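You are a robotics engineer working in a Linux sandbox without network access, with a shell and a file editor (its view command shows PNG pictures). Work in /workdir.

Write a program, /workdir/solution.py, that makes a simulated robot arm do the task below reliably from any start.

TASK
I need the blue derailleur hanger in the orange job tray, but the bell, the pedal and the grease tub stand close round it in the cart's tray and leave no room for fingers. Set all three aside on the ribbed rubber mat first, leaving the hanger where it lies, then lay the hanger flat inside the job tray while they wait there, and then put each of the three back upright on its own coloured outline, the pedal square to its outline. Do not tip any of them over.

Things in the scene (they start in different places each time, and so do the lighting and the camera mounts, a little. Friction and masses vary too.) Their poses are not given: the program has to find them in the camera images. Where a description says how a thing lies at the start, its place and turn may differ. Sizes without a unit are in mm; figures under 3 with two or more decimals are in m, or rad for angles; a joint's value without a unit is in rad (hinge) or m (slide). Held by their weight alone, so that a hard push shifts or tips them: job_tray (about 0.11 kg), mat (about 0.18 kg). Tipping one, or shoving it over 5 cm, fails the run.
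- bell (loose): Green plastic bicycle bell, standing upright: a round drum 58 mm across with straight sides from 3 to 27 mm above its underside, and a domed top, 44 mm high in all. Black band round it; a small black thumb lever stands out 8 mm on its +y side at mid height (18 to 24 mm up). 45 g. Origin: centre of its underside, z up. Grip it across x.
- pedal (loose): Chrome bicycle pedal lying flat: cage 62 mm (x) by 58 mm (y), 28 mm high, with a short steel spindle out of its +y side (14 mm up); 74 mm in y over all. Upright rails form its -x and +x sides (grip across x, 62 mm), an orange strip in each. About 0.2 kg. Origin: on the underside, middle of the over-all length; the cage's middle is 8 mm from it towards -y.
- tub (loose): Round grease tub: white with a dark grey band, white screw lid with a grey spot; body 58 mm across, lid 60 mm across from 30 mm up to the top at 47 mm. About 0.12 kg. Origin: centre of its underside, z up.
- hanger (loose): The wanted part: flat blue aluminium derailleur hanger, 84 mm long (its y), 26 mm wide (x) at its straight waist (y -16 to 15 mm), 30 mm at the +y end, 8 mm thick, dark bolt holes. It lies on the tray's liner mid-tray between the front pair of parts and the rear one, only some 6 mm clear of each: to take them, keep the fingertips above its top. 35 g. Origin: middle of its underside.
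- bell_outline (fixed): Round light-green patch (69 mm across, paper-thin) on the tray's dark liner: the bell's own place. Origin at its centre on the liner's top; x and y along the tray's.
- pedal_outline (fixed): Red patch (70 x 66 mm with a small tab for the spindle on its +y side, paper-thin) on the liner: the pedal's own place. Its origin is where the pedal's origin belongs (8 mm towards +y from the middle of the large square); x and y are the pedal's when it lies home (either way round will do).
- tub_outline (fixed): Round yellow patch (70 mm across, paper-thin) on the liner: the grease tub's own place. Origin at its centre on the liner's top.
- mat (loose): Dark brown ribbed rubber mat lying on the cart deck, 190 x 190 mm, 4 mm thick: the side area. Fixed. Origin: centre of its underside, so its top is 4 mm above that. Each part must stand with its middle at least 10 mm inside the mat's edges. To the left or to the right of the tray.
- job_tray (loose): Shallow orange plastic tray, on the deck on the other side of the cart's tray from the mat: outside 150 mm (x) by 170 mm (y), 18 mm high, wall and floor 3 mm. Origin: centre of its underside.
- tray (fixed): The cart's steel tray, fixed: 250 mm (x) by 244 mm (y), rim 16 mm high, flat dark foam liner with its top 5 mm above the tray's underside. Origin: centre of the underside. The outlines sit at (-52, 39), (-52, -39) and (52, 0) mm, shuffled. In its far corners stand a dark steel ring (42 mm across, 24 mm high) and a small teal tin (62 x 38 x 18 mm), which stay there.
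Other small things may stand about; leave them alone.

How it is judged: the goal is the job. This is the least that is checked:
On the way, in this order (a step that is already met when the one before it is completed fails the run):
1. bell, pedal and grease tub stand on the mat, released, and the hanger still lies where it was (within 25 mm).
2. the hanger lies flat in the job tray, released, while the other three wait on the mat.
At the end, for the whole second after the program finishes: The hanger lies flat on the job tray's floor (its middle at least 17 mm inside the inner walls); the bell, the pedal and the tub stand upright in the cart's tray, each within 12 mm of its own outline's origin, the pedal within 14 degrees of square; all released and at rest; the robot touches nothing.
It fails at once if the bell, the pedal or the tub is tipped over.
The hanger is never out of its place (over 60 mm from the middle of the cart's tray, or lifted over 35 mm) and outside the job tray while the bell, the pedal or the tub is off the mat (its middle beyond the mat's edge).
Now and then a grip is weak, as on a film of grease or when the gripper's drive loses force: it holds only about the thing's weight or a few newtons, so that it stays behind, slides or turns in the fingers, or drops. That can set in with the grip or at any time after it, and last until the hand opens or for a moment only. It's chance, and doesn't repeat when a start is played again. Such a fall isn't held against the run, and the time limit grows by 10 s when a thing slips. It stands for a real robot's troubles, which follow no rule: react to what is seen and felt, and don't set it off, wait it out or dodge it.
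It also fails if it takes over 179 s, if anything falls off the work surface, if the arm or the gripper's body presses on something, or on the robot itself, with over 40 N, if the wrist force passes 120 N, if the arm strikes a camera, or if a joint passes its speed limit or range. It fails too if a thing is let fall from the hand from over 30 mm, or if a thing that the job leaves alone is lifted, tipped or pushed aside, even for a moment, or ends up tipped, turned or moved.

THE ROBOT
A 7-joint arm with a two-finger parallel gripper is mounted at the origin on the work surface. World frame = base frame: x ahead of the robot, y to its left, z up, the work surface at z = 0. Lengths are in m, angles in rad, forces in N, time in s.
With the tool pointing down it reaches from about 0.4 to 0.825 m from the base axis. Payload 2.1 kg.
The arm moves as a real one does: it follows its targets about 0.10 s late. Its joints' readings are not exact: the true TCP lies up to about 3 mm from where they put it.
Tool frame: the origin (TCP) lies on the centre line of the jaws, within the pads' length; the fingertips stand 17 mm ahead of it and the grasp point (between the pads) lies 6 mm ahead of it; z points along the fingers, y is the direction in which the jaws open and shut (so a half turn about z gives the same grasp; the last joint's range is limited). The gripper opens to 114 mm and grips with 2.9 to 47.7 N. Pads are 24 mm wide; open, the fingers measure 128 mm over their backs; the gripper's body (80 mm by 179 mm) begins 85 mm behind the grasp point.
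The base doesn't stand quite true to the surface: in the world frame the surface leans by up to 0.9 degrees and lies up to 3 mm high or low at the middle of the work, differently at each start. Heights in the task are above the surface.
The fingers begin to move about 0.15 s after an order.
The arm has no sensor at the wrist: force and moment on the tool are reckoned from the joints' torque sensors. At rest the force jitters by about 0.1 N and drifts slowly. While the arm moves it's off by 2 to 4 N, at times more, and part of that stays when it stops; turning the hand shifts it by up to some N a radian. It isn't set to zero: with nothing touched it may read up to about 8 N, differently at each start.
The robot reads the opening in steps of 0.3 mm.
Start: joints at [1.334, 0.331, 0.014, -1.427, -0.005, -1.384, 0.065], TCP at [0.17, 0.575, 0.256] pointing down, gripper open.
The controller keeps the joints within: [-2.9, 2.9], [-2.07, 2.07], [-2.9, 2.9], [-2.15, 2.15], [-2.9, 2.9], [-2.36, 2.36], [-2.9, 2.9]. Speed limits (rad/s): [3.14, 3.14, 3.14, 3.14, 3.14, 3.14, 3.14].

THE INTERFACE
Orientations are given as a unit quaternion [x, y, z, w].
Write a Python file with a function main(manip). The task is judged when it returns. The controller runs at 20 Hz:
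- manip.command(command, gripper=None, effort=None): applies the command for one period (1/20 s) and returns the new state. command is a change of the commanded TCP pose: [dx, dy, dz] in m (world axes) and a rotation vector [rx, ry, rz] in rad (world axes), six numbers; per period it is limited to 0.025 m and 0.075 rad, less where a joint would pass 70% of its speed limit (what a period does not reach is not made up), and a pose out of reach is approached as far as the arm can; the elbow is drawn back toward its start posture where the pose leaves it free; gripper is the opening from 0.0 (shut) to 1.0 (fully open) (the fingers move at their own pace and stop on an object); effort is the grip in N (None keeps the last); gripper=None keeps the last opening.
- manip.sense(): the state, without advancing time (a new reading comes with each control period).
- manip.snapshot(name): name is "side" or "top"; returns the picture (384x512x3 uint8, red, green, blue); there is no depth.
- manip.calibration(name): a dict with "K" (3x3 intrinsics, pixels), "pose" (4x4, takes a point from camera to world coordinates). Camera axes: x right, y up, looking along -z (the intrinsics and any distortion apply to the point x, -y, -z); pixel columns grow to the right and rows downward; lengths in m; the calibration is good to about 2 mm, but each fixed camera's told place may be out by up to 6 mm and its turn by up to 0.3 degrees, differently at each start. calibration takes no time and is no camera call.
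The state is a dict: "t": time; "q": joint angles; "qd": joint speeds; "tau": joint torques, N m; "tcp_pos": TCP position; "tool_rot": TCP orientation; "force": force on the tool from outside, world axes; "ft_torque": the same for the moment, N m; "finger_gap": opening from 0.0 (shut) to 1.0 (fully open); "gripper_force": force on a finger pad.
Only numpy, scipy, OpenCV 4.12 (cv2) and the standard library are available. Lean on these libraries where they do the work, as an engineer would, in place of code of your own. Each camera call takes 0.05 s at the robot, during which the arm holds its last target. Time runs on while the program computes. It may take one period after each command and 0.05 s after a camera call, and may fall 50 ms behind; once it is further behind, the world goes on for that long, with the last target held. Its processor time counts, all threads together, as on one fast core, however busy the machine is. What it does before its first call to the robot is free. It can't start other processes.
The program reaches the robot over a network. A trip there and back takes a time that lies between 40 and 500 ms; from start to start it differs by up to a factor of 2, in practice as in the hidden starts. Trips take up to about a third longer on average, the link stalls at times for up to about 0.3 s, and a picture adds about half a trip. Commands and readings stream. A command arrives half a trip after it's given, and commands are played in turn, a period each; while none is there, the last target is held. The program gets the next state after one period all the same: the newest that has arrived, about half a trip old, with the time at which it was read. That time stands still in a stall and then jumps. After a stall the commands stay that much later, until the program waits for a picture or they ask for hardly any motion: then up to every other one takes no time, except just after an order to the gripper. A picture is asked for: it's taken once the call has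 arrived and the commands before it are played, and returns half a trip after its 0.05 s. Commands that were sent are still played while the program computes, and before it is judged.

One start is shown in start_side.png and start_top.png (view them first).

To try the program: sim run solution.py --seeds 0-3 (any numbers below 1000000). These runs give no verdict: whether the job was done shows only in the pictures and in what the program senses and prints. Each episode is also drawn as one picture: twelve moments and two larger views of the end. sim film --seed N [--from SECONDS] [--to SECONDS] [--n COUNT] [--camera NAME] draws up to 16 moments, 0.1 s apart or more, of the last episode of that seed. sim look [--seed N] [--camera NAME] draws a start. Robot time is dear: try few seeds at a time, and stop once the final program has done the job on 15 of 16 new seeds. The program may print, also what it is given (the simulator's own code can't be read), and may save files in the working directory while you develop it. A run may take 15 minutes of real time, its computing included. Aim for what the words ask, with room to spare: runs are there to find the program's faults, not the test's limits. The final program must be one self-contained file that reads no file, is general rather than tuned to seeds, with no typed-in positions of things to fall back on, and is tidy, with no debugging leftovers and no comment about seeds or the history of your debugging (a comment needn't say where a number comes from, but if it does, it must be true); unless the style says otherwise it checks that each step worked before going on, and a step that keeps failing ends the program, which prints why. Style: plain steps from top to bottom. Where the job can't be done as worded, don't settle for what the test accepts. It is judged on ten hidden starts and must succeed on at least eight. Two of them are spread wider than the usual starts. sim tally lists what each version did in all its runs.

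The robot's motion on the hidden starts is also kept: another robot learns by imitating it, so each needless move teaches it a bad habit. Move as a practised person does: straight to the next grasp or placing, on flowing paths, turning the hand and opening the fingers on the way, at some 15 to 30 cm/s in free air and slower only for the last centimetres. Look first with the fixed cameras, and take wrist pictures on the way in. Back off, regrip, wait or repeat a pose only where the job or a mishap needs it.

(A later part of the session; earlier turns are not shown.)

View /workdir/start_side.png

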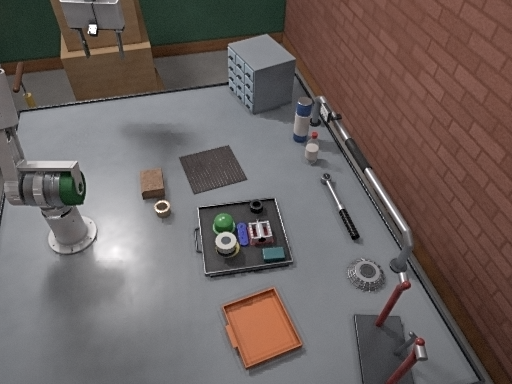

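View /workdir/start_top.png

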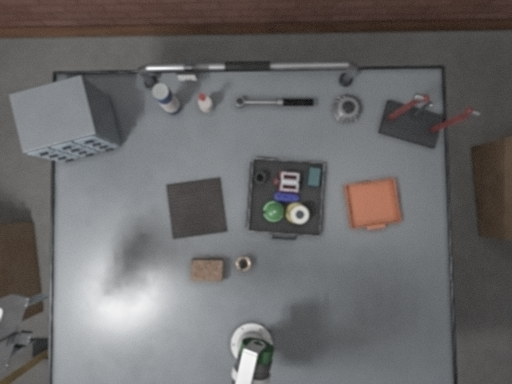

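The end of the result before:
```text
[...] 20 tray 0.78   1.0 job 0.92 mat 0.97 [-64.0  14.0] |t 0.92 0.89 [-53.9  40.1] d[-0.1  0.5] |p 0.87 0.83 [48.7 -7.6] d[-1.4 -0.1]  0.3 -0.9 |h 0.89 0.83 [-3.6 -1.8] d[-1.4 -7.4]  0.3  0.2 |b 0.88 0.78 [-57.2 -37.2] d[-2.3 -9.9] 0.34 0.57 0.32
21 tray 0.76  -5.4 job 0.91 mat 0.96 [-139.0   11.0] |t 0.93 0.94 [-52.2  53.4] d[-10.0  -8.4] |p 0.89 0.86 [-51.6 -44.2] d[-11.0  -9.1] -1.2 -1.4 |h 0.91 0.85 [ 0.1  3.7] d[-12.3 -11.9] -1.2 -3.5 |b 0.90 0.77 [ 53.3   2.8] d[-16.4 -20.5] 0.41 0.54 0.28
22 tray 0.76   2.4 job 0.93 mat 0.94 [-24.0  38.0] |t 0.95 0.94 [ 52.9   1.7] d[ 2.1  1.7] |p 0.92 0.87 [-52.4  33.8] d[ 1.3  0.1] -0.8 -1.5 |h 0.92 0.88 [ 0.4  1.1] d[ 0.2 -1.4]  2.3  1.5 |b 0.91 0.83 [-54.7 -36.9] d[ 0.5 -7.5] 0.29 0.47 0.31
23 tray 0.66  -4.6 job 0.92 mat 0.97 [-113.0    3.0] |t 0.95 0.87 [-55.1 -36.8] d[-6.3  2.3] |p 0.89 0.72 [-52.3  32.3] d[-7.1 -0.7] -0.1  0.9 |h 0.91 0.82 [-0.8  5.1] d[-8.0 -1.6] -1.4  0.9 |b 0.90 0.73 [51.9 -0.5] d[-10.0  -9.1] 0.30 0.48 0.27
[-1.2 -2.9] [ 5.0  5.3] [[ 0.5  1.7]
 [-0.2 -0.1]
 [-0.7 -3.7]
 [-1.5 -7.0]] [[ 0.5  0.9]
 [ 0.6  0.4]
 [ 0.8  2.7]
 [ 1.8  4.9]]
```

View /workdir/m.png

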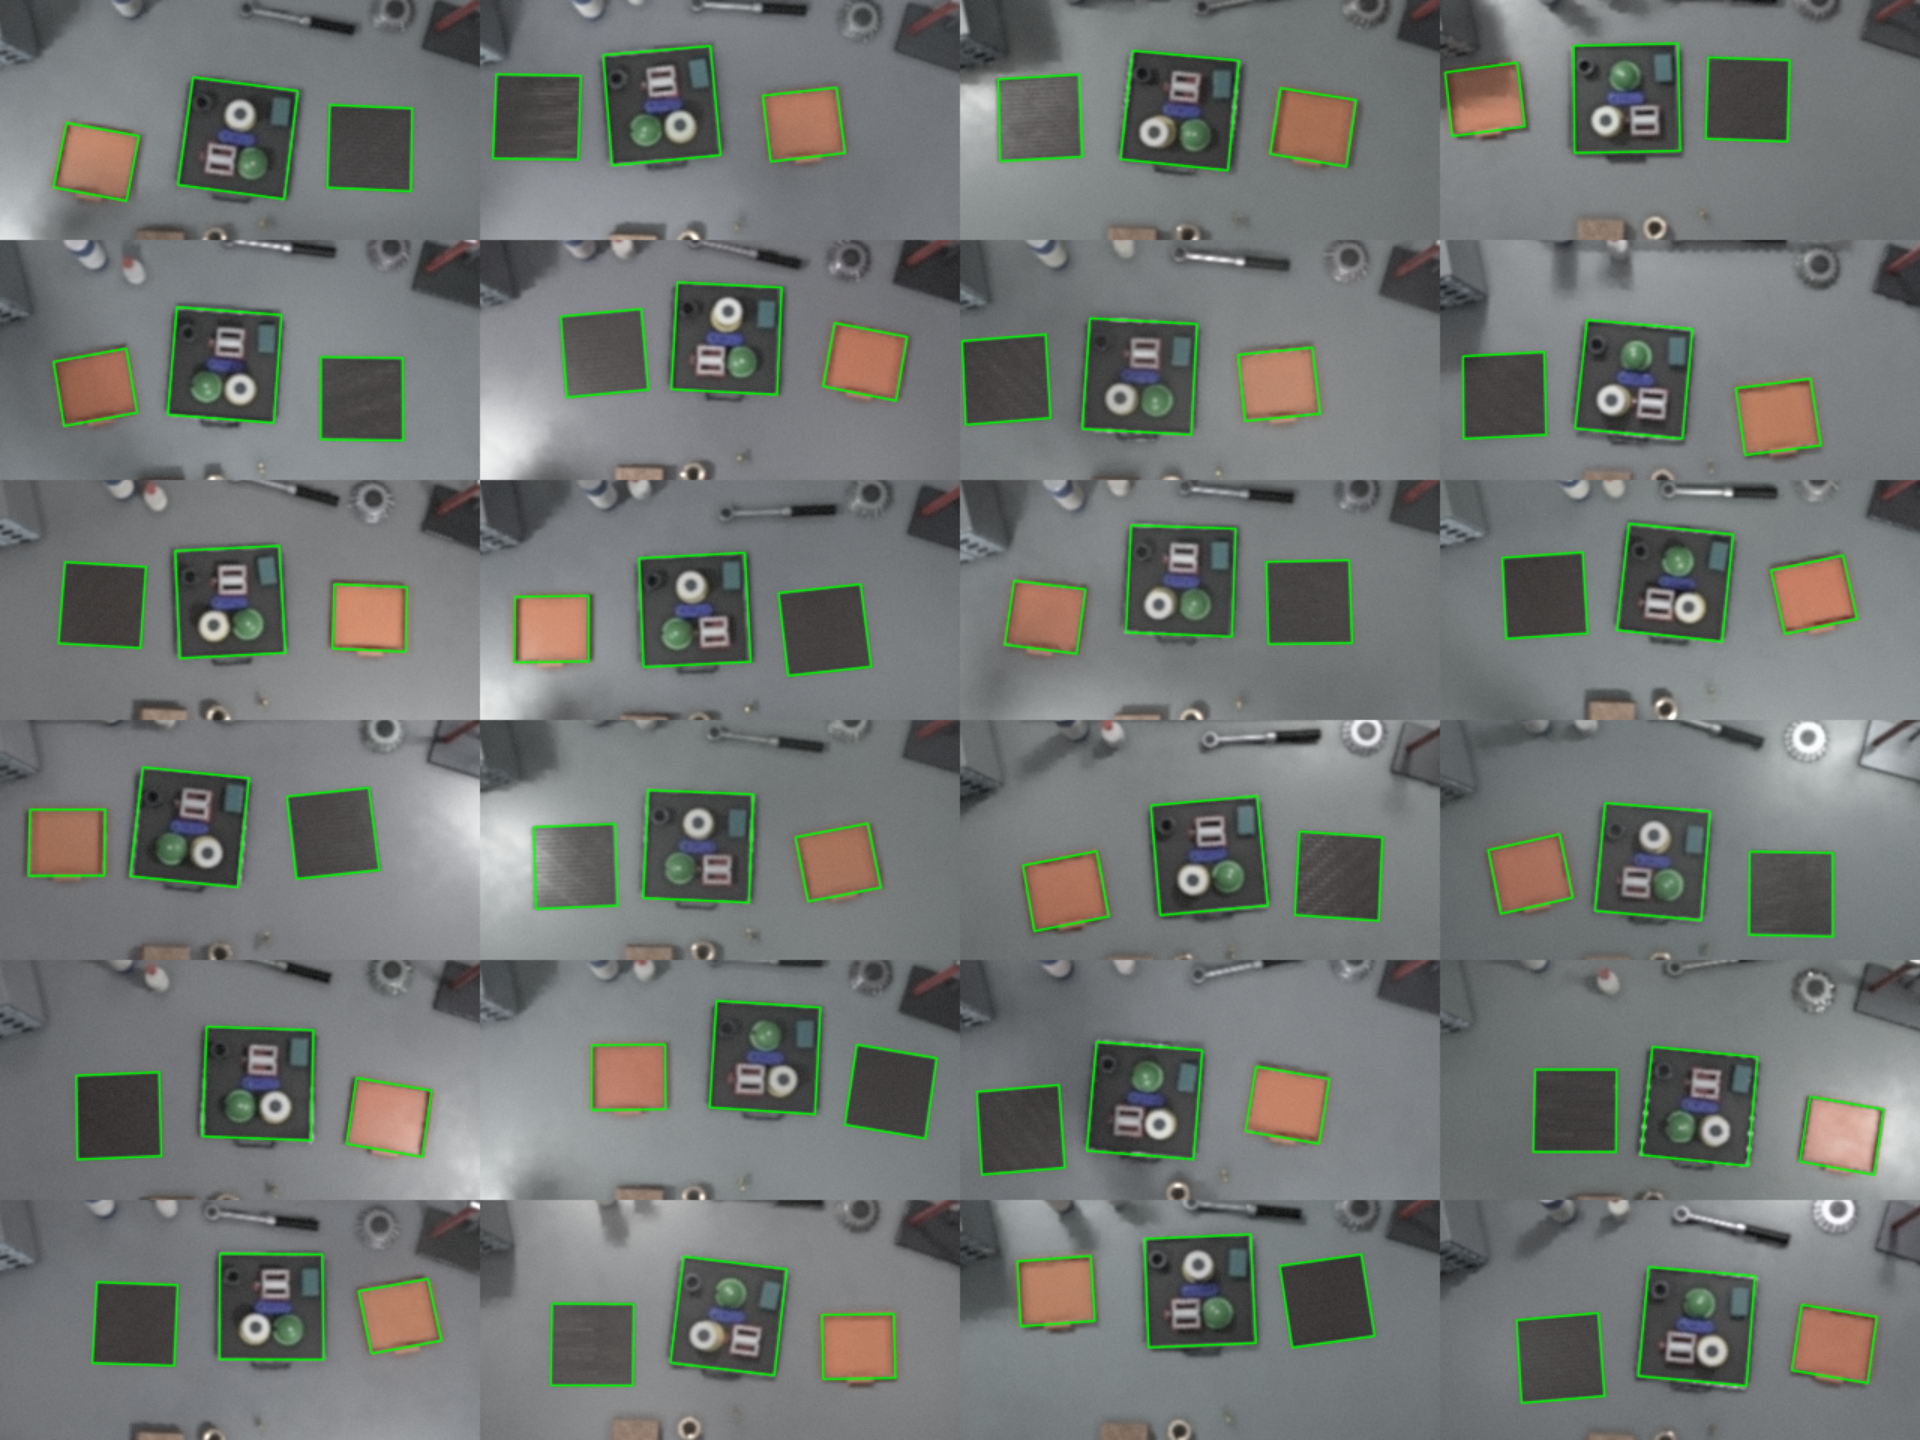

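```bash
cd /workdir; cat percep.py > exp.py; cat >> exp.py <<'E'
import pickle
from scipy.spatial.transform import Rotation as Rot
def main(manip):
    T=View(manip.snapshot('top'),manip.calibration('top'));S=View(manip.snapshot('side'),manip.calibration('side'))
    tray=T.find('tray',np.array([.6,0]),.01,.25,np.arange(-12,13,3)*DEG)
    job=T.find('job_tray',tray.xy,.012,.42);mat=T.find('mat',2*tray.xy-job.xy,.004,.16)
    a=T.find('tub',tray.xy,.052,.09);b=S.find('tub',a.xy,.052,.025);tub=(a.xy+b.xy)/2
    s=manip.sense();st={'p':s['tcp_pos'].copy(),'R':Rot.from_quat(s['tool_rot'])};log=[];pics=[]
    def step(p,R,g=None,tag=''):
        s=manip.command(np.r_[p-st['p'],(R*st['R'].inv()).as_rotvec()],g,25.);st.update(p=p,R=R);log.append(dict(s,cmd=p,g=g,tag=tag));return s
    def go(p,T,R=None,g=None,lin=False,tag=''):
        p0,R0=st['p'],st['R'];rv=((R or R0)*R0.inv()).as_rotvec();n=int(T*20)
        for i in range(1,n+1):
            u=i/n;u=u if lin else u*u*(3-2*u)
            step(p0+(np.array(p)-p0)*u,Rot.from_rotvec(rv*u)*R0,g,tag)
    def pic(): pics.append((manip.snapshot('top'),manip.snapshot('side')))
    c,s_=np.cos(tray.yaw),np.sin(tray.yaw);R=Rot.from_matrix(np.array([[-s_,c,0],[c,s_,0],[0,0,-1]]).T)
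    go([*tub,.12],3,R,.84);go([*tub,.046],.7);go(st['p'],.5);go(st['p'],1,g=0.);pic()
    go([*tub,.12],.6);go([*mat.xy,.12],1.6);go([*mat.xy,.057],.6)
    def touch(z):
        f0=None
        for i in range(60):
            s=step(st['p']-[0,0,.00075],st['R'],tag='c')
            if i==8:f0=s['force'][2]
            if f0 is not None and s['force'][2]-f0>7 or st['p'][2]<z:break
        go(st['p'],.6)
    touch(.033);go(st['p'],.8,g=.84);pic()
    go([*mat.xy,.12],.6);go([*tub,.12],1.6,g=.4);go([*tub,.036],.7);touch(.012);pic();go([*tub,.12],.6)
    pickle.dump((log,pics),open('exp%d.pkl'%int(tray.xy[0]*1e4),'wb'))
E
sim run exp.py --seeds 0-1; cat > p.py <<'E'
import pickle,glob,numpy as np,cv2
import matplotlib;matplotlib.use('Agg');import matplotlib.pyplot as P
fig,ax=P.subplots(5,2,figsize=(20,14));ims=[]
for k,f in enumerate(sorted(glob.glob('exp*.pkl'))):
    L,pics=pickle.load(open(f,'rb'));g=lambda n:np.array([l[n] for l in L])
    ax[0,k].plot(g('cmd')[:,2]);ax[0,k].plot(g('tcp_pos')[:,2]);ax[0,k].set_ylim(0,.07)
    ax[1,k].plot((g('tcp_pos')-g('cmd'))*1e3);ax[1,k].set_ylim(-6,6)
    ax[2,k].plot(g('force'));ax[3,k].plot(g('finger_gap')*114);ax[3,k].plot(g('gripper_force'));ax[4,k].plot(np.diff(g('t')))
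    ims+=[np.hstack([p[j] for p in pics]) for j in(0,1)]
for a in ax.flat:a.grid()
P.tight_layout();P.savefig('p.png');cv2.imwrite('m.png',np.vstack(ims)[...,::-1])
E
python3 p.py
```

```text
seed 0: ran (18.03 s, 0.06 s of it while the program computed)
  peaks (forces smoothed over 0.04 s; joint_speed as a share of its limit): {'wrist_N': 20.61, 'joint_speed': 0.3}
seed 1: ran (18.35 s, 0.07 s of it while the program computed)
  peaks (forces smoothed over 0.04 s; joint_speed as a share of its limit): {'wrist_N': 21.71, 'joint_speed': 0.3}
seed 0 drawn, picture: /workdir/pics/film_28_0.png
seed 1 drawn, picture: /workdir/pics/film_28_1.png
2 run
Traceback (most recent call last):
  File "/workdir/p.py", line 2, in <module>
    import matplotlib;matplotlib.use('Agg');import matplotlib.pyplot as P
    ^^^^^^^^^^^^^^^^^
ModuleNotFoundError: No module named 'matplotlib'
```

```bash
cd /workdir; cat > p.py <<'E'
import pickle,glob,numpy as np,cv2
np.set_printoptions(precision=1,suppress=True,floatmode='fixed',sign=' ',linewidth=200)
ims=[]
for k,f in enumerate(sorted(glob.glob('exp*.pkl'))):
    L,pics=pickle.load(open(f,'rb'))
    for i,l in enumerate(L):
      if (k==0 and (60<i or i%6==0) and (l['cmd'][2]<.08 or i%4==0)) or (k==1 and l['cmd'][2]<.058 and i>150):
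        print(i,f"{l['t']:.2f} z{l['cmd'][2]*1e3:.1f}",(l['tcp_pos']-l['cmd'])*1e3,l['force'],f"{l['finger_gap']*114:.1f} {l['gripper_force']:.1f}",l['g'] if l['g'] is not None else '',l['tag'])
    ims+=[np.hstack([p[j] for p in pics]) for j in(0,1)]
cv2.imwrite('m.png',np.vstack(ims)[...,::-1])
E
python3 p.py
```

View /workdir/m.png

```text
0 0.32 z253.2 [-0.3  0.5  0.1] [ 1.8  1.3 -2.7] 114.0 0.0 0.84 
12 0.92 z237.3 [-12.3  24.2   7.7] [ 0.9  2.7 -3.8] 95.6 0.0 0.84 
24 1.52 z203.2 [-20.0  37.3  11.1] [-0.2  3.7 -2.0] 95.6 0.0 0.84 
36 2.12 z163.8 [-20.2  37.9  13.0] [-1.5  3.2 -3.6] 95.6 0.0 0.84 
48 2.72 z131.8 [-15.6  23.4   8.5] [-1.3  4.7 -4.7] 95.6 0.0 0.84 
60 3.32 z118.9 [ 0.5 -0.8  4.2] [-1.8  3.1 -2.9] 95.6 0.0  
64 3.52 z98.4 [ 4.0 -0.1 19.4] [-2.0  3.2 -1.8] 95.6 0.0  
67 3.67 z75.1 [  5.5   1.6  23.4] [-0.9  3.2 -1.5] 95.6 0.0  
68 3.72 z67.6 [  5.0   1.1  23.1] [ 0.1  2.0 -3.8] 95.6 0.0  
69 3.77 z60.7 [  4.5   1.0  22.0] [-0.1  1.1 -1.7] 95.6 0.0  
70 3.82 z54.7 [  4.0   1.0  20.2] [ 1.5  0.9 -1.8] 95.6 0.0  
71 3.87 z50.1 [  3.7   1.0  17.5] [-1.2  2.3 -2.8] 95.6 0.0  
72 3.92 z47.1 [  3.6   0.9  13.9] [-0.5  3.7 -2.9] 95.6 0.0  
73 3.97 z46.0 [ 3.4  0.8  9.5] [-1.1  2.7 -3.1] 95.6 0.0  
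74 4.02 z46.0 [ 3.2  0.7  5.5] [-0.9  4.5 -2.3] 95.6 0.0  
75 4.07 z46.0 [ 3.1  0.6  3.2] [-0.8  4.2 -2.3] 95.6 0.0  
76 4.12 z46.0 [ 3.0  0.4  2.4] [ 0.0  3.3 -2.4] 95.6 0.0  
77 4.17 z46.0 [ 3.1  0.1  2.0] [-0.2  4.1 -2.4] 95.6 0.0  
78 4.22 z46.0 [ 3.1 -0.1  1.6] [ 0.6  4.2 -2.2] 95.6 0.0  
79 4.27 z46.0 [ 3.0 -0.2  1.1] [ 1.0  3.2 -2.6] 95.6 0.0  
80 4.32 z46.0 [ 2.9 -0.3  0.7] [ 0.6  3.6 -3.4] 95.6 0.0  
81 4.37 z46.0 [ 2.8 -0.4  0.5] [-0.2  3.0 -4.1] 95.6 0.0  
82 4.42 z46.0 [ 2.8 -0.4  0.6] [-0.2  3.3 -4.2] 95.6 0.0  
83 4.47 z46.0 [ 2.9 -0.4  0.8] [ 0.3  2.8 -3.8] 95.6 0.0  
84 4.52 z46.0 [ 3.0 -0.4  1.1] [-0.0  2.5 -3.4] 95.6 0.0 0.0 
85 4.57 z46.0 [ 3.0 -0.4  1.3] [ 0.2  2.5 -3.5] 95.6 0.0 0.0 
86 4.62 z46.0 [ 3.1 -0.4  1.5] [-0.7  2.5 -3.6] 95.6 0.0 0.0 
87 4.67 z46.0 [ 3.2 -0.4  1.7] [-0.8  2.5 -4.1] 95.6 0.0 0.0 
88 4.72 z46.0 [ 3.2 -0.4  1.9] [-0.6  2.7 -3.4] 91.9 0.0 0.0 
89 4.77 z46.0 [ 3.2 -0.4  2.0] [-0.7  2.4 -3.9] 86.4 0.0 0.0 
90 4.82 z46.0 [ 3.2 -0.4  2.0] [-0.7  2.5 -4.0] 80.1 0.0 0.0 
91 4.87 z46.0 [ 3.3 -0.4  2.1] [-0.9  2.3 -3.9] 73.2 0.0 0.0 
92 4.92 z46.0 [ 3.3 -0.4  2.1] [-0.6  2.6 -4.0] 66.6 0.0 0.0 
93 4.97 z46.0 [ 3.2 -0.4  2.2] [-1.6  2.4 -4.1] 60.0 14.4 0.0 
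94 5.02 z46.0 [ 3.2 -0.4  2.2] [-1.1  2.3 -4.2] 59.7 25.0 0.0 
95 5.07 z46.0 [ 3.2 -0.4  2.2] [-1.0  2.3 -4.2] 59.7 25.0 0.0 
96 5.12 z46.0 [ 3.2 -0.4  2.2] [-1.0  2.3 -4.1] 59.7 25.0 0.0 
97 5.17 z46.0 [ 3.2 -0.4  2.2] [-1.1  2.1 -4.1] 59.7 25.0 0.0 
98 5.22 z46.0 [ 3.2 -0.4  2.2] [-1.1  2.2 -4.0] 59.7 25.0 0.0 
99 5.27 z46.0 [ 3.2 -0.4  2.2] [-1.0  2.2 -4.1] 59.7 25.0 0.0 
100 5.32 z46.0 [ 3.2 -0.4  2.2] [-1.1  2.2 -4.2] 59.7 25.0 0.0 
101 5.37 z46.0 [ 3.2 -0.4  2.2] [-0.9  2.3 -4.1] 59.7 25.0 0.0 
102 5.42 z46.0 [ 3.2 -0.4  2.2] [-1.0  2.3 -4.2] 59.7 25.0 0.0 
103 5.47 z46.0 [ 3.2 -0.4  2.2] [-1.0  2.3 -4.2] 59.7 25.0 0.0 
104 5.74 z47.5 [ 3.2 -0.4  0.7] [-0.9  2.2 -4.2] 59.7 25.0  
105 5.79 z51.5 [ 3.2 -0.4 -3.3] [-0.8  2.1 -5.1] 59.7 25.0  
106 5.84 z57.6 [ 3.1 -0.3 -8.8] [-0.1  2.5 -5.7] 59.7 25.0  
107 5.89 z65.2 [  2.9  -0.3 -14.5] [ 0.7  1.7 -6.3] 59.7 25.0  
108 5.94 z73.8 [  1.7  -0.3 -19.2] [ 0.9  1.1 -7.4] 59.7 25.0  
112 6.14 z108.4 [  1.5  -0.5 -20.9] [ 0.4  2.4 -4.8] 59.7 25.0  
116 6.34 z120.0 [ 3.2  0.3 -2.7] [ 0.7  3.5 -5.3] 59.7 25.0  
120 6.54 z120.0 [  6.8  14.7   2.1] [-0.3  3.7 -4.8] 59.7 25.0  
124 6.74 z120.0 [ 11.1  27.2   3.0] [-1.8  4.3 -4.0] 59.7 25.0  
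128 6.94 z120.0 [ 12.6  33.8   3.0] [-0.6  3.1 -4.1] 59.7 25.0  
132 7.14 z120.0 [ 11.5  36.4   3.4] [-0.3  4.7 -4.3] 59.7 25.0  
136 7.34 z120.0 [  8.8  35.3   3.5] [-0.0  3.0 -4.5] 59.7 25.0  
140 7.54 z120.0 [  7.1  28.7   3.6] [-0.2  4.5 -5.5] 59.7 25.0  
144 7.74 z120.0 [  3.5  15.3   3.7] [ 0.5  4.7 -4.5] 59.7 25.0  
148 7.94 z118.8 [ 2.0  0.2  4.5] [-0.4  2.7 -5.4] 59.7 25.0  
152 8.14 z96.3 [ 4.2 -0.5 20.9] [-1.0  3.1 -2.1] 59.7 25.0  
155 8.29 z73.3 [  6.6   0.7  23.1] [-0.5  1.4 -1.7] 59.7 25.0  
156 8.34 z66.8 [  5.1   1.0  21.5] [-0.4  1.1 -2.1] 59.7 25.0  
157 8.39 z61.7 [  3.7   1.6  18.9] [-2.1  3.4 -3.0] 59.7 25.0  
158 8.44 z58.2 [  3.8   1.3  15.1] [-0.5  2.2 -3.2] 59.7 25.0  
159 8.49 z57.0 [  3.8   1.0  10.4] [ 0.6  2.5 -3.3] 59.7 25.0  
160 8.54 z56.2 [ 3.6  0.9  6.6] [ 0.0  3.8 -3.8] 59.7 25.0  c
161 8.59 z55.5 [ 3.3  1.0  4.7] [-0.4  2.5 -4.4] 59.7 25.0  c
162 8.64 z54.7 [ 3.3  0.7  4.2] [-0.9  2.2 -3.3] 59.7 25.0  c
163 8.69 z54.0 [ 3.5  0.2  4.3] [-0.9  2.3 -3.3] 59.7 25.0  c
164 8.74 z53.2 [ 3.5 -0.0  4.4] [-0.4  2.8 -3.3] 59.7 25.0  c
165 8.79 z52.5 [ 3.5 -0.2  4.4] [-0.1  2.6 -3.4] 59.7 25.0  c
166 8.84 z51.7 [ 3.4 -0.3  4.5] [-0.3  3.1 -3.1] 59.7 25.0  c
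167 8.89 z51.0 [ 3.4 -0.4  4.4] [-0.5  3.4 -3.2] 59.7 25.0  c
168 8.94 z50.2 [ 3.4 -0.4  4.4] [-1.1  2.4 -2.9] 59.7 25.0  c
169 8.99 z49.5 [ 3.3 -0.4  4.3] [-0.7  1.8 -2.4] 59.7 25.0  c
170 9.04 z48.7 [ 3.3 -0.4  4.3] [-1.5  1.3 -3.3] 59.7 25.0  c
171 9.09 z48.0 [ 3.3 -0.4  4.3] [-1.9  1.3 -3.1] 59.7 25.0  c
172 9.14 z47.2 [ 3.3 -0.4  4.2] [-1.1  1.7 -3.2] 59.7 25.0  c
173 9.19 z46.5 [ 3.3 -0.4  4.2] [-0.8  1.0 -2.2] 59.7 25.0  c
174 9.24 z45.7 [ 3.3 -0.4  4.2] [-1.2  1.8 -2.1] 59.7 25.0  c
175 9.29 z45.0 [ 3.3 -0.4  4.2] [-0.2  1.7 -1.9] 59.7 25.0  c
176 9.34 z44.2 [ 3.3 -0.4  4.2] [ 0.4  2.5 -2.0] 59.7 25.0  c
177 9.39 z43.5 [ 3.3 -0.4  4.1] [-0.1  2.8 -3.0] 59.7 25.0  c
178 9.44 z42.7 [ 3.3 -0.4  4.1] [-1.2  2.4 -3.0] 59.7 25.0  c
179 9.49 z42.0 [ 3.3 -0.4  4.1] [ 0.2  1.8 -3.9] 59.7 25.0  c
180 9.54 z41.2 [ 3.3 -0.4  4.1] [ 0.2  1.4 -3.8] 59.7 25.0  c
181 9.59 z40.5 [ 3.3 -0.4  4.3] [-1.0  2.1 -1.7] 59.7 25.0  c
182 9.64 z39.7 [ 3.3 -0.4  5.0] [-1.4  2.3  2.7] 59.7 25.0  c
183 9.69 z39.0 [ 3.3 -0.4  5.7] [-2.3  3.0  6.1] 59.7 25.0  c
184 9.74 z39.0 [ 3.3 -0.4  5.6] [-3.2  3.7  9.0] 59.7 25.0  
185 9.79 z39.0 [ 3.3 -0.4  5.6] [-3.8  4.2 11.4] 59.7 25.0  
186 9.84 z39.0 [ 3.4 -0.4  5.6] [-3.9  4.4 13.3] 59.7 25.0  
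187 9.89 z39.0 [ 3.5 -0.6  5.6] [-4.4  3.9 14.2] 59.7 25.0  
188 9.94 z39.0 [ 3.7 -0.9  5.6] [-3.4  4.1 15.4] 59.7 25.0  
189 9.99 z39.0 [ 3.7 -0.9  5.5] [-4.1  4.0 16.5] 59.7 25.0  
190 10.04 z39.0 [ 3.7 -0.9  5.5] [-4.7  4.5 17.5] 59.7 25.0  
191 10.09 z39.0 [ 3.8 -0.9  5.5] [-4.8  5.1 18.7] 59.7 25.0  
192 10.14 z39.0 [ 3.8 -0.9  5.5] [-4.9  5.4 19.2] 59.7 25.0  
193 10.19 z39.0 [ 3.8 -0.9  5.5] [-4.8  5.5 19.3] 59.7 25.0  
194 10.24 z39.0 [ 3.8 -0.9  5.5] [-4.8  5.3 19.2] 59.7 25.0  
195 10.29 z39.0 [ 3.8 -0.9  5.5] [-4.8  5.2 19.0] 59.7 25.0  
196 10.34 z39.0 [ 3.8 -0.9  5.5] [-4.8  5.3 19.1] 59.7 25.0 0.84 
197 10.39 z39.0 [ 3.8 -0.9  5.5] [-4.8  5.3 18.9] 59.7 25.0 0.84 
198 10.44 z39.0 [ 3.8 -0.9  5.5] [-4.8  5.4 19.1] 59.7 25.0 0.84 
199 10.49 z39.0 [ 3.8 -0.9  5.5] [-4.9  5.1 18.2] 59.7 10.6 0.84 
200 10.54 z39.0 [ 6.8 -2.9  3.0] [ 2.0  0.2 -4.7] 63.5 0.0 0.84 
201 10.59 z39.0 [ 4.1 -1.4  2.6] [ 0.8  2.1 -2.1] 68.9 0.0 0.84 
202 10.64 z39.0 [ 3.0 -0.6  1.9] [ 1.0  1.0 -2.5] 75.5 0.0 0.84 
203 10.69 z39.0 [ 3.1 -0.6  1.9] [ 1.3  1.4 -2.2] 82.1 0.0 0.84 
204 10.74 z39.0 [ 3.4 -0.3  1.7] [ 0.7  1.6 -1.9] 88.7 0.0 0.84 
205 10.79 z39.0 [ 3.3 -0.1  1.6] [ 0.2  1.4 -1.8] 93.3 0.0 0.84 
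206 10.84 z39.0 [ 3.2 -0.2  1.6] [ 0.2  1.8 -1.2] 95.0 0.0 0.84 
207 10.89 z39.0 [ 3.2 -0.2  1.5] [ 0.1  1.9 -1.2] 95.3 0.0 0.84 
208 10.94 z39.0 [ 3.2 -0.2  1.4] [ 0.2  2.0 -1.9] 95.6 0.0 0.84 
209 10.99 z39.0 [ 3.1 -0.2  1.3] [ 0.4  2.2 -2.1] 95.6 0.0 0.84 
210 11.04 z39.0 [ 3.1 -0.2  1.2] [ 0.3  1.9 -2.1] 95.6 0.0 0.84 
211 11.09 z39.0 [ 3.1 -0.2  1.1] [ 0.1  1.9 -2.2] 95.6 0.0 0.84 
212 11.37 z40.6 [ 3.0 -0.2 -0.5] [-1.0  1.6 -2.9] 95.6 0.0  
213 11.42 z45.0 [ 3.0 -0.2 -4.6] [-0.5  1.6 -3.5] 95.6 0.0  
214 11.47 z51.7 [  2.7   0.1 -10.4] [-0.7  1.8 -5.0] 95.6 0.0  
215 11.52 z60.0 [  2.0   0.5 -16.5] [ 0.1  2.1 -5.1] 95.6 0.0  
216 11.57 z69.5 [  0.9   1.1 -21.4] [ 0.4  2.7 -6.9] 95.6 0.0  
217 11.62 z79.5 [  0.2   1.5 -24.1] [-1.1  2.7 -4.8] 95.6 0.0  
220 11.77 z107.3 [  1.6   0.6 -23.0] [-0.6  2.7 -5.5] 95.6 0.0  
224 11.97 z120.0 [ 2.0 -0.7 -3.1] [-0.1  2.4 -5.4] 95.6 0.0 0.4 
228 12.17 z120.0 [ -0.7 -18.0   3.0] [-1.0  1.2 -5.8] 91.9 0.0 0.4 
232 12.37 z120.0 [ -2.1 -28.4   2.7] [-1.0  0.9 -2.3] 66.6 0.0 0.4 
236 12.57 z120.0 [ -3.2 -34.8   2.7] [-0.0  1.6 -3.2] 46.5 0.0 0.4 
240 12.77 z120.0 [ -3.6 -37.1   2.9] [ 0.8  2.6 -4.3] 45.7 0.0 0.4 
244 12.97 z120.0 [ -3.3 -32.9   2.9] [-0.1  1.3 -2.3] 45.7 0.0 0.4 
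248 13.17 z120.0 [ -2.1 -26.6   2.9] [-3.0  1.2 -2.9] 45.7 0.0 0.4 
252 13.37 z120.0 [ -0.9 -15.2   3.0] [-0.6  1.3 -3.1] 45.7 0.0 0.4 
256 13.57 z118.8 [ 2.4 -1.4  4.3] [-1.1  0.9 -3.6] 45.7 0.0  
260 13.77 z95.5 [  4.0   0.4  21.5] [ 0.2  2.2 -3.0] 45.7 0.0  
262 13.87 z78.0 [ 6.0 -0.2 25.8] [-2.2  4.1 -1.0] 45.7 0.0  
263 13.92 z69.1 [ 6.3 -0.4 26.4] [-1.4  0.6 -2.7] 45.7 0.0  
264 13.97 z60.5 [ 6.0 -0.4 26.2] [-1.6  3.1 -0.9] 45.7 0.0  
265 14.02 z52.7 [ 5.8 -0.5 25.0] [ 0.5  2.5 -4.0] 45.7 0.0  
266 14.07 z45.9 [ 5.5 -0.5 22.9] [-0.9  2.1 -2.3] 45.7 0.0  
267 14.12 z40.7 [ 5.2 -0.5 19.9] [-0.2  2.3 -2.2] 45.7 0.0  
268 14.17 z37.2 [ 5.1 -0.5 15.9] [ 0.1  1.8 -0.8] 45.7 0.0  
269 14.22 z36.0 [ 4.7 -0.4 11.0] [-1.0  2.3 -2.7] 45.7 0.0  
270 14.27 z35.2 [ 4.3 -0.4  7.1] [-1.1  2.4 -2.9] 45.7 0.0  c
271 14.32 z34.5 [ 3.9 -0.4  5.1] [-0.6  2.2 -2.3] 45.7 0.0  c
272 14.37 z33.8 [ 3.6 -0.5  4.6] [-0.1  2.3 -2.5] 45.7 0.0  c
273 14.42 z33.0 [ 3.6 -0.5  4.5] [ 0.2  1.5 -1.9] 45.7 0.0  c
274 14.47 z32.2 [ 3.7 -0.5  4.5] [ 0.2  1.2 -2.1] 45.7 0.0  c
275 14.52 z31.5 [ 3.7 -0.4  4.6] [-0.2  1.4 -1.8] 45.7 0.0  c
276 14.57 z30.8 [ 3.6 -0.4  4.5] [-1.0  1.0 -2.2] 45.7 0.0  c
277 14.62 z30.0 [ 3.6 -0.4  4.5] [-0.3  1.0 -2.7] 45.7 0.0  c
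278 14.67 z29.2 [ 3.5 -0.4  4.4] [ 0.2  2.2 -3.0] 45.7 0.0  c
279 14.72 z28.5 [ 3.5 -0.4  4.4] [-0.6  2.4 -3.2] 45.7 0.0  c
280 14.77 z27.7 [ 3.4 -0.3  4.3] [-0.0  2.5 -2.9] 45.7 0.0  c
281 14.82 z27.0 [ 3.4 -0.3  4.3] [-0.0  1.9 -2.7] 45.7 0.0  c
282 14.87 z26.2 [ 3.4 -0.3  4.2] [-0.1  1.6 -2.5] 45.7 0.0  c
283 14.92 z25.5 [ 3.3 -0.3  4.2] [ 0.7  1.3 -2.9] 45.7 0.0  c
284 14.97 z24.7 [ 3.3 -0.3  4.2] [-0.0  2.1 -2.4] 45.7 0.0  c
285 15.02 z24.0 [ 3.3 -0.3  4.2] [-0.0  2.4 -2.6] 45.7 0.0  c
286 15.07 z23.2 [ 3.3 -0.3  4.2] [-0.6  1.8 -1.9] 45.7 0.0  c
287 15.12 z22.5 [ 3.3 -0.4  4.1] [-1.1  2.1 -1.5] 45.7 0.0  c
288 15.17 z21.7 [ 3.3 -0.4  4.1] [-2.0  1.4 -1.7] 45.7 0.0  c
289 15.22 z21.0 [ 3.3 -0.4  4.3] [-0.7  1.6  3.9] 45.7 3.0  c
290 15.27 z20.2 [ 3.3 -0.4  4.9] [-0.3  1.9  8.5] 45.7 5.5  c
291 15.32 z20.2 [ 3.3 -0.4  4.9] [-0.2  1.7 11.2] 45.7 6.7  
292 15.37 z20.2 [ 3.3 -0.4  4.9] [-1.1  2.1 12.2] 45.7 7.2  
293 15.42 z20.2 [ 3.3 -0.4  4.9] [-1.7  1.9 11.4] 45.7 6.6  
294 15.47 z20.2 [ 3.3 -0.4  4.9] [-1.6  1.9 10.8] 45.7 6.3  
295 15.52 z20.2 [ 3.3 -0.4  4.9] [-1.8  1.6 11.0] 45.7 6.4  
296 15.57 z20.2 [ 3.3 -0.4  4.9] [-1.3  1.7 11.0] 45.7 6.5  
297 15.62 z20.2 [ 3.3 -0.4  4.9] [-1.0  1.6 11.5] 45.7 6.7  
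298 15.67 z20.2 [ 3.3 -0.4  4.9] [-0.8  1.8 10.9] 45.7 6.6  
299 15.72 z20.2 [ 3.3 -0.4  4.9] [-0.7  1.9 11.1] 45.7 6.6  
300 15.77 z20.2 [ 3.3 -0.4  4.9] [-0.7  1.8 11.2] 45.7 6.6  
301 15.82 z20.2 [ 3.3 -0.4  4.9] [-0.8  1.9 11.2] 45.7 6.7  
302 15.87 z20.2 [ 3.3 -0.4  4.9] [-0.9  2.0 11.2] 45.7 6.7  
303 16.14 z22.2 [ 3.3 -0.4  2.9] [-0.8  2.1 11.2] 45.7 6.7  
304 16.19 z27.6 [ 3.3 -0.4 -2.5] [-0.7  2.0 10.7] 45.7 6.4  
305 16.24 z35.8 [  3.3  -0.4 -10.6] [ 0.0  1.7  6.0] 45.7 3.9  
306 16.29 z46.1 [  3.1  -0.3 -20.4] [ 0.7  1.5 -4.5] 45.7 0.0  
307 16.34 z57.8 [ -0.1  -0.3 -27.9] [-0.5  1.1 -4.0] 45.7 0.0  
308 16.39 z70.1 [ -2.6  -0.4 -32.2] [-1.5  1.8 -6.3] 45.7 0.0  
312 16.59 z112.6 [  1.5  -0.4 -28.2] [-0.8  3.0 -4.8] 45.7 0.0  
159 8.59 z57.0 [ 2.0 -2.6 12.3] [ 1.7  0.1 -0.9] 59.7 25.0  
160 8.64 z56.2 [ 2.0 -2.5  8.0] [ 0.7 -0.6 -1.7] 59.7 25.0  c
161 8.69 z55.5 [ 1.9 -2.6  5.5] [ 1.0 -0.7 -1.6] 59.7 25.0  c
162 8.74 z54.7 [ 1.8 -2.7  4.8] [ 2.1 -0.2 -1.3] 59.7 25.0  c
163 8.79 z54.0 [ 2.2 -2.6  4.8] [ 1.5  0.9 -1.0] 59.7 25.0  c
164 8.84 z53.2 [ 2.5 -2.4  5.0] [ 1.1 -0.3 -0.0] 59.7 25.0  c
165 8.89 z52.5 [ 2.6 -2.4  5.2] [ 0.7 -0.0  0.3] 59.7 25.0  c
166 8.94 z51.7 [ 2.7 -2.3  5.2] [ 0.7 -0.4 -0.8] 59.7 25.0  c
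167 8.99 z51.0 [ 2.7 -2.4  5.2] [ 0.9  0.5 -1.3] 59.7 25.0  c
168 9.04 z50.2 [ 2.7 -2.4  5.2] [ 1.5 -0.3 -1.8] 59.7 25.0  c
169 9.09 z49.5 [ 2.6 -2.4  5.1] [ 2.2 -1.1 -1.2] 59.7 25.0  c
170 9.14 z48.7 [ 2.6 -2.3  5.0] [ 1.7 -1.5 -0.1] 59.7 25.0  c
171 9.19 z48.0 [ 2.6 -2.3  5.0] [ 2.0 -1.2  0.4] 59.7 25.0  c
172 9.24 z47.2 [ 2.6 -2.3  5.0] [ 2.2 -0.5 -0.3] 59.7 25.0  c
173 9.29 z46.5 [ 2.5 -2.3  4.9] [ 1.3  1.0 -0.5] 59.7 25.0  c
174 9.34 z45.7 [ 2.5 -2.3  4.9] [ 1.3  0.4 -0.1] 59.7 25.0  c
175 9.39 z45.0 [ 2.5 -2.3  4.9] [ 1.1  0.0 -0.9] 59.7 25.0  c
176 9.44 z44.2 [ 2.5 -2.3  4.9] [ 1.5 -0.8 -0.7] 59.7 25.0  c
177 9.49 z43.5 [ 2.5 -2.3  4.9] [ 2.3 -0.8 -1.1] 59.7 25.0  c
178 9.54 z42.7 [ 2.5 -2.3  4.9] [ 1.7  0.2 -0.4] 59.7 25.0  c
179 9.59 z42.0 [ 2.7 -2.2  5.3] [ 1.3  0.3  2.6] 59.7 25.0  c
180 9.64 z41.2 [ 2.9 -2.2  6.0] [ 0.5 -0.4  5.5] 59.7 25.0  c
181 9.69 z41.2 [ 3.1 -2.1  6.0] [ 0.7 -0.2  8.2] 59.7 25.0  
182 9.74 z41.2 [ 3.2 -2.0  5.9] [-0.2 -0.5 10.8] 59.7 25.0  
183 9.79 z41.2 [ 3.4 -2.0  5.9] [-1.1 -0.8 10.8] 59.7 25.0  
184 9.84 z41.2 [ 3.4 -1.9  5.9] [-1.1 -0.7 10.6] 59.7 25.0  
185 9.89 z41.2 [ 3.5 -1.9  5.9] [-1.1 -0.8 10.2] 59.7 25.0  
186 9.94 z41.2 [ 3.5 -1.9  5.9] [-1.4 -0.8 10.1] 59.7 25.0  
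187 9.99 z41.2 [ 3.5 -1.9  5.9] [-1.5 -0.9  9.9] 59.7 25.0  
188 10.04 z41.2 [ 3.5 -1.9  5.9] [-1.2 -1.0  9.9] 59.7 25.0  
189 10.09 z41.2 [ 3.5 -1.9  5.9] [-1.1 -0.8  9.9] 59.7 25.0  
190 10.14 z41.2 [ 3.5 -1.9  5.9] [-1.1 -0.9  9.9] 59.7 25.0  
191 10.19 z41.2 [ 3.5 -1.9  5.9] [-0.9 -0.7  9.7] 59.7 25.0  
192 10.24 z41.2 [ 3.5 -1.9  5.9] [-0.9 -0.8  9.7] 59.7 25.0  
193 10.29 z41.2 [ 3.5 -1.9  5.9] [-0.9 -0.8 10.0] 59.7 25.0 0.84 
194 10.34 z41.2 [ 3.5 -1.9  5.9] [-0.9 -0.7 10.2] 59.7 25.0 0.84 
195 10.39 z41.2 [ 3.5 -1.9  5.9] [-1.0 -0.8 10.2] 59.7 25.0 0.84 
196 10.44 z41.2 [ 3.5 -1.9  5.9] [-0.7 -0.8 10.4] 59.7 25.0 0.84 
197 10.49 z41.2 [ 4.0 -1.5  5.1] [ 1.4  0.4  2.3] 61.7 0.0 0.84 
198 10.54 z41.2 [ 4.8 -0.7  3.6] [ 0.6  0.4 -0.7] 66.9 0.0 0.84 
199 10.59 z41.2 [ 4.4 -1.0  3.0] [ 1.7  0.0 -0.3] 73.2 0.0 0.84 
200 10.64 z41.2 [ 3.7 -1.5  2.7] [ 1.9 -0.3 -0.5] 79.8 0.0 0.84 
201 10.69 z41.2 [ 2.9 -2.1  2.5] [ 2.1 -0.2 -1.0] 86.4 0.0 0.84 
202 10.74 z41.2 [ 2.1 -2.5  2.4] [ 3.4 -0.7 -0.3] 92.2 0.0 0.84 
203 10.79 z41.2 [ 1.8 -2.7  2.4] [ 3.0 -0.7 -0.1] 94.5 0.0 0.84 
204 10.84 z41.2 [ 2.0 -2.6  2.4] [ 3.4 -0.3 -0.4] 95.3 0.0 0.84 
205 10.89 z41.2 [ 2.0 -2.7  2.4] [ 3.7 -0.2 -0.4] 95.6 0.0 0.84 
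206 10.94 z41.2 [ 2.0 -2.7  2.4] [ 3.6 -0.3 -0.5] 95.6 0.0 0.84 
207 10.99 z41.2 [ 2.0 -2.7  2.4] [ 3.9 -0.1 -0.5] 95.6 0.0 0.84 
208 11.04 z41.2 [ 2.1 -2.6  2.4] [ 3.7 -0.0 -0.8] 95.6 0.0 0.84 
209 11.37 z42.8 [ 2.3 -2.4  0.9] [ 3.7 -0.6 -0.9] 95.6 0.0  
210 11.42 z47.1 [ 2.3 -2.4 -3.4] [ 3.6 -0.7 -0.9] 95.6 0.0  
211 11.47 z53.6 [ 2.3 -2.4 -9.9] [ 4.0 -0.7 -0.9] 95.6 0.0  
262 14.02 z52.7 [ 2.4 -0.4 28.8] [ 2.4  0.1  0.7] 45.7 0.0  
263 14.07 z45.9 [ 2.3 -0.5 26.7] [ 0.7 -0.4  0.3] 45.7 0.0  
264 14.12 z40.7 [ 2.2 -0.6 23.5] [ 2.2 -0.1  0.4] 45.7 0.0  
265 14.17 z37.2 [ 2.1 -0.6 19.2] [ 2.4  0.6  1.5] 45.7 0.0  
266 14.22 z36.0 [ 2.0 -0.7 13.8] [ 3.5  0.5 -0.3] 45.7 0.0  
267 14.27 z35.2 [ 2.0 -0.8  9.3] [ 1.2 -0.1 -0.1] 45.7 0.0  c
268 14.32 z34.5 [ 1.9 -1.0  6.7] [ 0.3 -0.4 -0.6] 45.7 0.0  c
269 14.37 z33.8 [ 2.1 -1.2  5.7] [ 0.0 -0.1 -0.0] 45.7 0.0  c
270 14.42 z33.0 [ 2.4 -1.4  5.5] [ 0.3 -0.4 -0.3] 45.7 0.0  c
271 14.47 z32.2 [ 2.6 -1.5  5.4] [ 0.3 -0.1 -0.7] 45.7 0.0  c
272 14.52 z31.5 [ 2.7 -1.6  5.4] [ 0.2  0.1 -0.4] 45.7 0.0  c
273 14.57 z30.8 [ 2.7 -1.8  5.3] [ 1.1  0.3 -0.4] 45.7 0.0  c
274 14.62 z30.0 [ 2.7 -1.9  5.2] [ 1.5  0.8 -0.6] 45.7 0.0  c
275 14.67 z29.2 [ 2.7 -2.1  5.1] [ 1.4  0.7  0.1] 45.7 0.0  c
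276 14.72 z28.5 [ 2.6 -2.1  5.1] [ 2.3  0.3  0.8] 45.7 0.0  c
277 14.77 z27.7 [ 2.6 -2.2  5.0] [ 1.4  0.0  0.3] 45.7 0.0  c
278 14.82 z27.0 [ 2.6 -2.2  5.0] [ 1.9  0.0  0.6] 45.7 0.0  c
279 14.87 z26.2 [ 2.6 -2.3  4.9] [ 1.5  1.0  0.0] 45.7 0.0  c
280 14.92 z25.5 [ 2.6 -2.3  4.9] [ 0.6  1.6  0.8] 45.7 0.0  c
281 14.97 z24.7 [ 2.6 -2.3  4.9] [ 1.0  0.2  1.0] 45.7 0.0  c
282 15.02 z24.0 [ 2.5 -2.3  4.9] [ 1.6 -1.1  0.6] 45.7 0.0  c
283 15.07 z23.2 [ 2.5 -2.3  4.8] [ 1.3 -0.7  0.4] 45.7 0.0  c
284 15.12 z22.5 [ 2.5 -2.3  4.8] [ 0.6 -2.1  1.4] 45.7 0.0  c
285 15.17 z21.7 [ 2.5 -2.3  4.8] [ 0.9 -1.8  1.1] 45.7 0.0  c
286 15.22 z21.0 [ 2.5 -2.3  4.8] [ 1.5 -1.2  0.1] 45.7 0.0  c
287 15.27 z20.2 [ 2.5 -2.3  4.8] [ 1.3 -0.3 -0.7] 45.7 0.0  c
288 15.32 z19.5 [ 2.5 -2.3  4.8] [ 1.8 -0.5 -1.0] 45.7 0.0  c
289 15.37 z18.7 [ 2.5 -2.3  4.8] [ 2.1 -1.0  0.7] 45.7 0.0  c
290 15.42 z18.0 [ 2.5 -2.3  4.9] [ 2.2 -0.4  5.0] 45.7 3.0  c
291 15.47 z17.2 [ 2.6 -2.4  5.6] [ 1.0 -1.5  5.4] 45.7 2.4  c
292 15.52 z16.5 [ 2.6 -2.4  6.3] [ 0.1 -1.0  8.7] 45.7 4.0  c
293 15.57 z16.5 [ 2.6 -2.4  6.2] [-0.8 -0.5 12.1] 45.7 6.0  
294 15.62 z16.5 [ 2.6 -2.4  6.2] [-1.9 -0.7 15.4] 45.7 7.7  
295 15.67 z16.5 [ 2.6 -2.4  6.2] [-2.4 -0.6 16.7] 45.7 8.4  
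296 15.72 z16.5 [ 2.6 -2.4  6.2] [-2.5 -0.4 17.3] 45.7 8.9  
297 15.77 z16.5 [ 2.6 -2.4  6.2] [-2.7 -0.1 17.8] 45.7 9.2  
298 15.82 z16.5 [ 2.6 -2.4  6.1] [-2.9 -0.1 18.0] 45.7 9.4  
299 15.87 z16.5 [ 2.6 -2.4  6.1] [-3.2 -0.3 18.4] 45.7 9.5  
300 15.92 z16.5 [ 2.6 -2.4  6.1] [-3.4  0.0 18.6] 45.7 9.6  
301 15.97 z16.5 [ 2.6 -2.4  6.1] [-3.6 -0.1 18.9] 45.7 9.7  
302 16.02 z16.5 [ 2.6 -2.4  6.1] [-3.7 -0.2 19.3] 45.7 9.8  
303 16.07 z16.5 [ 2.6 -2.4  6.1] [-4.0 -0.2 19.5] 45.7 10.0  
304 16.12 z16.5 [ 2.6 -2.4  6.1] [-4.0 -0.3 19.8] 45.7 10.1  
305 16.44 z18.5 [ 2.6 -2.4  4.1] [-4.3 -0.3 20.7] 45.7 10.5  
306 16.49 z24.2 [ 2.6 -2.4 -1.6] [-4.4 -0.2 20.9] 45.7 10.5  
307 16.54 z32.7 [  2.6  -2.4 -10.0] [-3.8 -0.2 17.3] 45.7 8.7  
308 16.59 z43.3 [  2.7  -2.3 -20.3] [ 0.2 -1.2 -1.0] 45.7 0.0  
309 16.64 z55.4 [  2.9  -2.4 -29.6] [ 2.7  0.6 -2.9] 45.7 0.0
```

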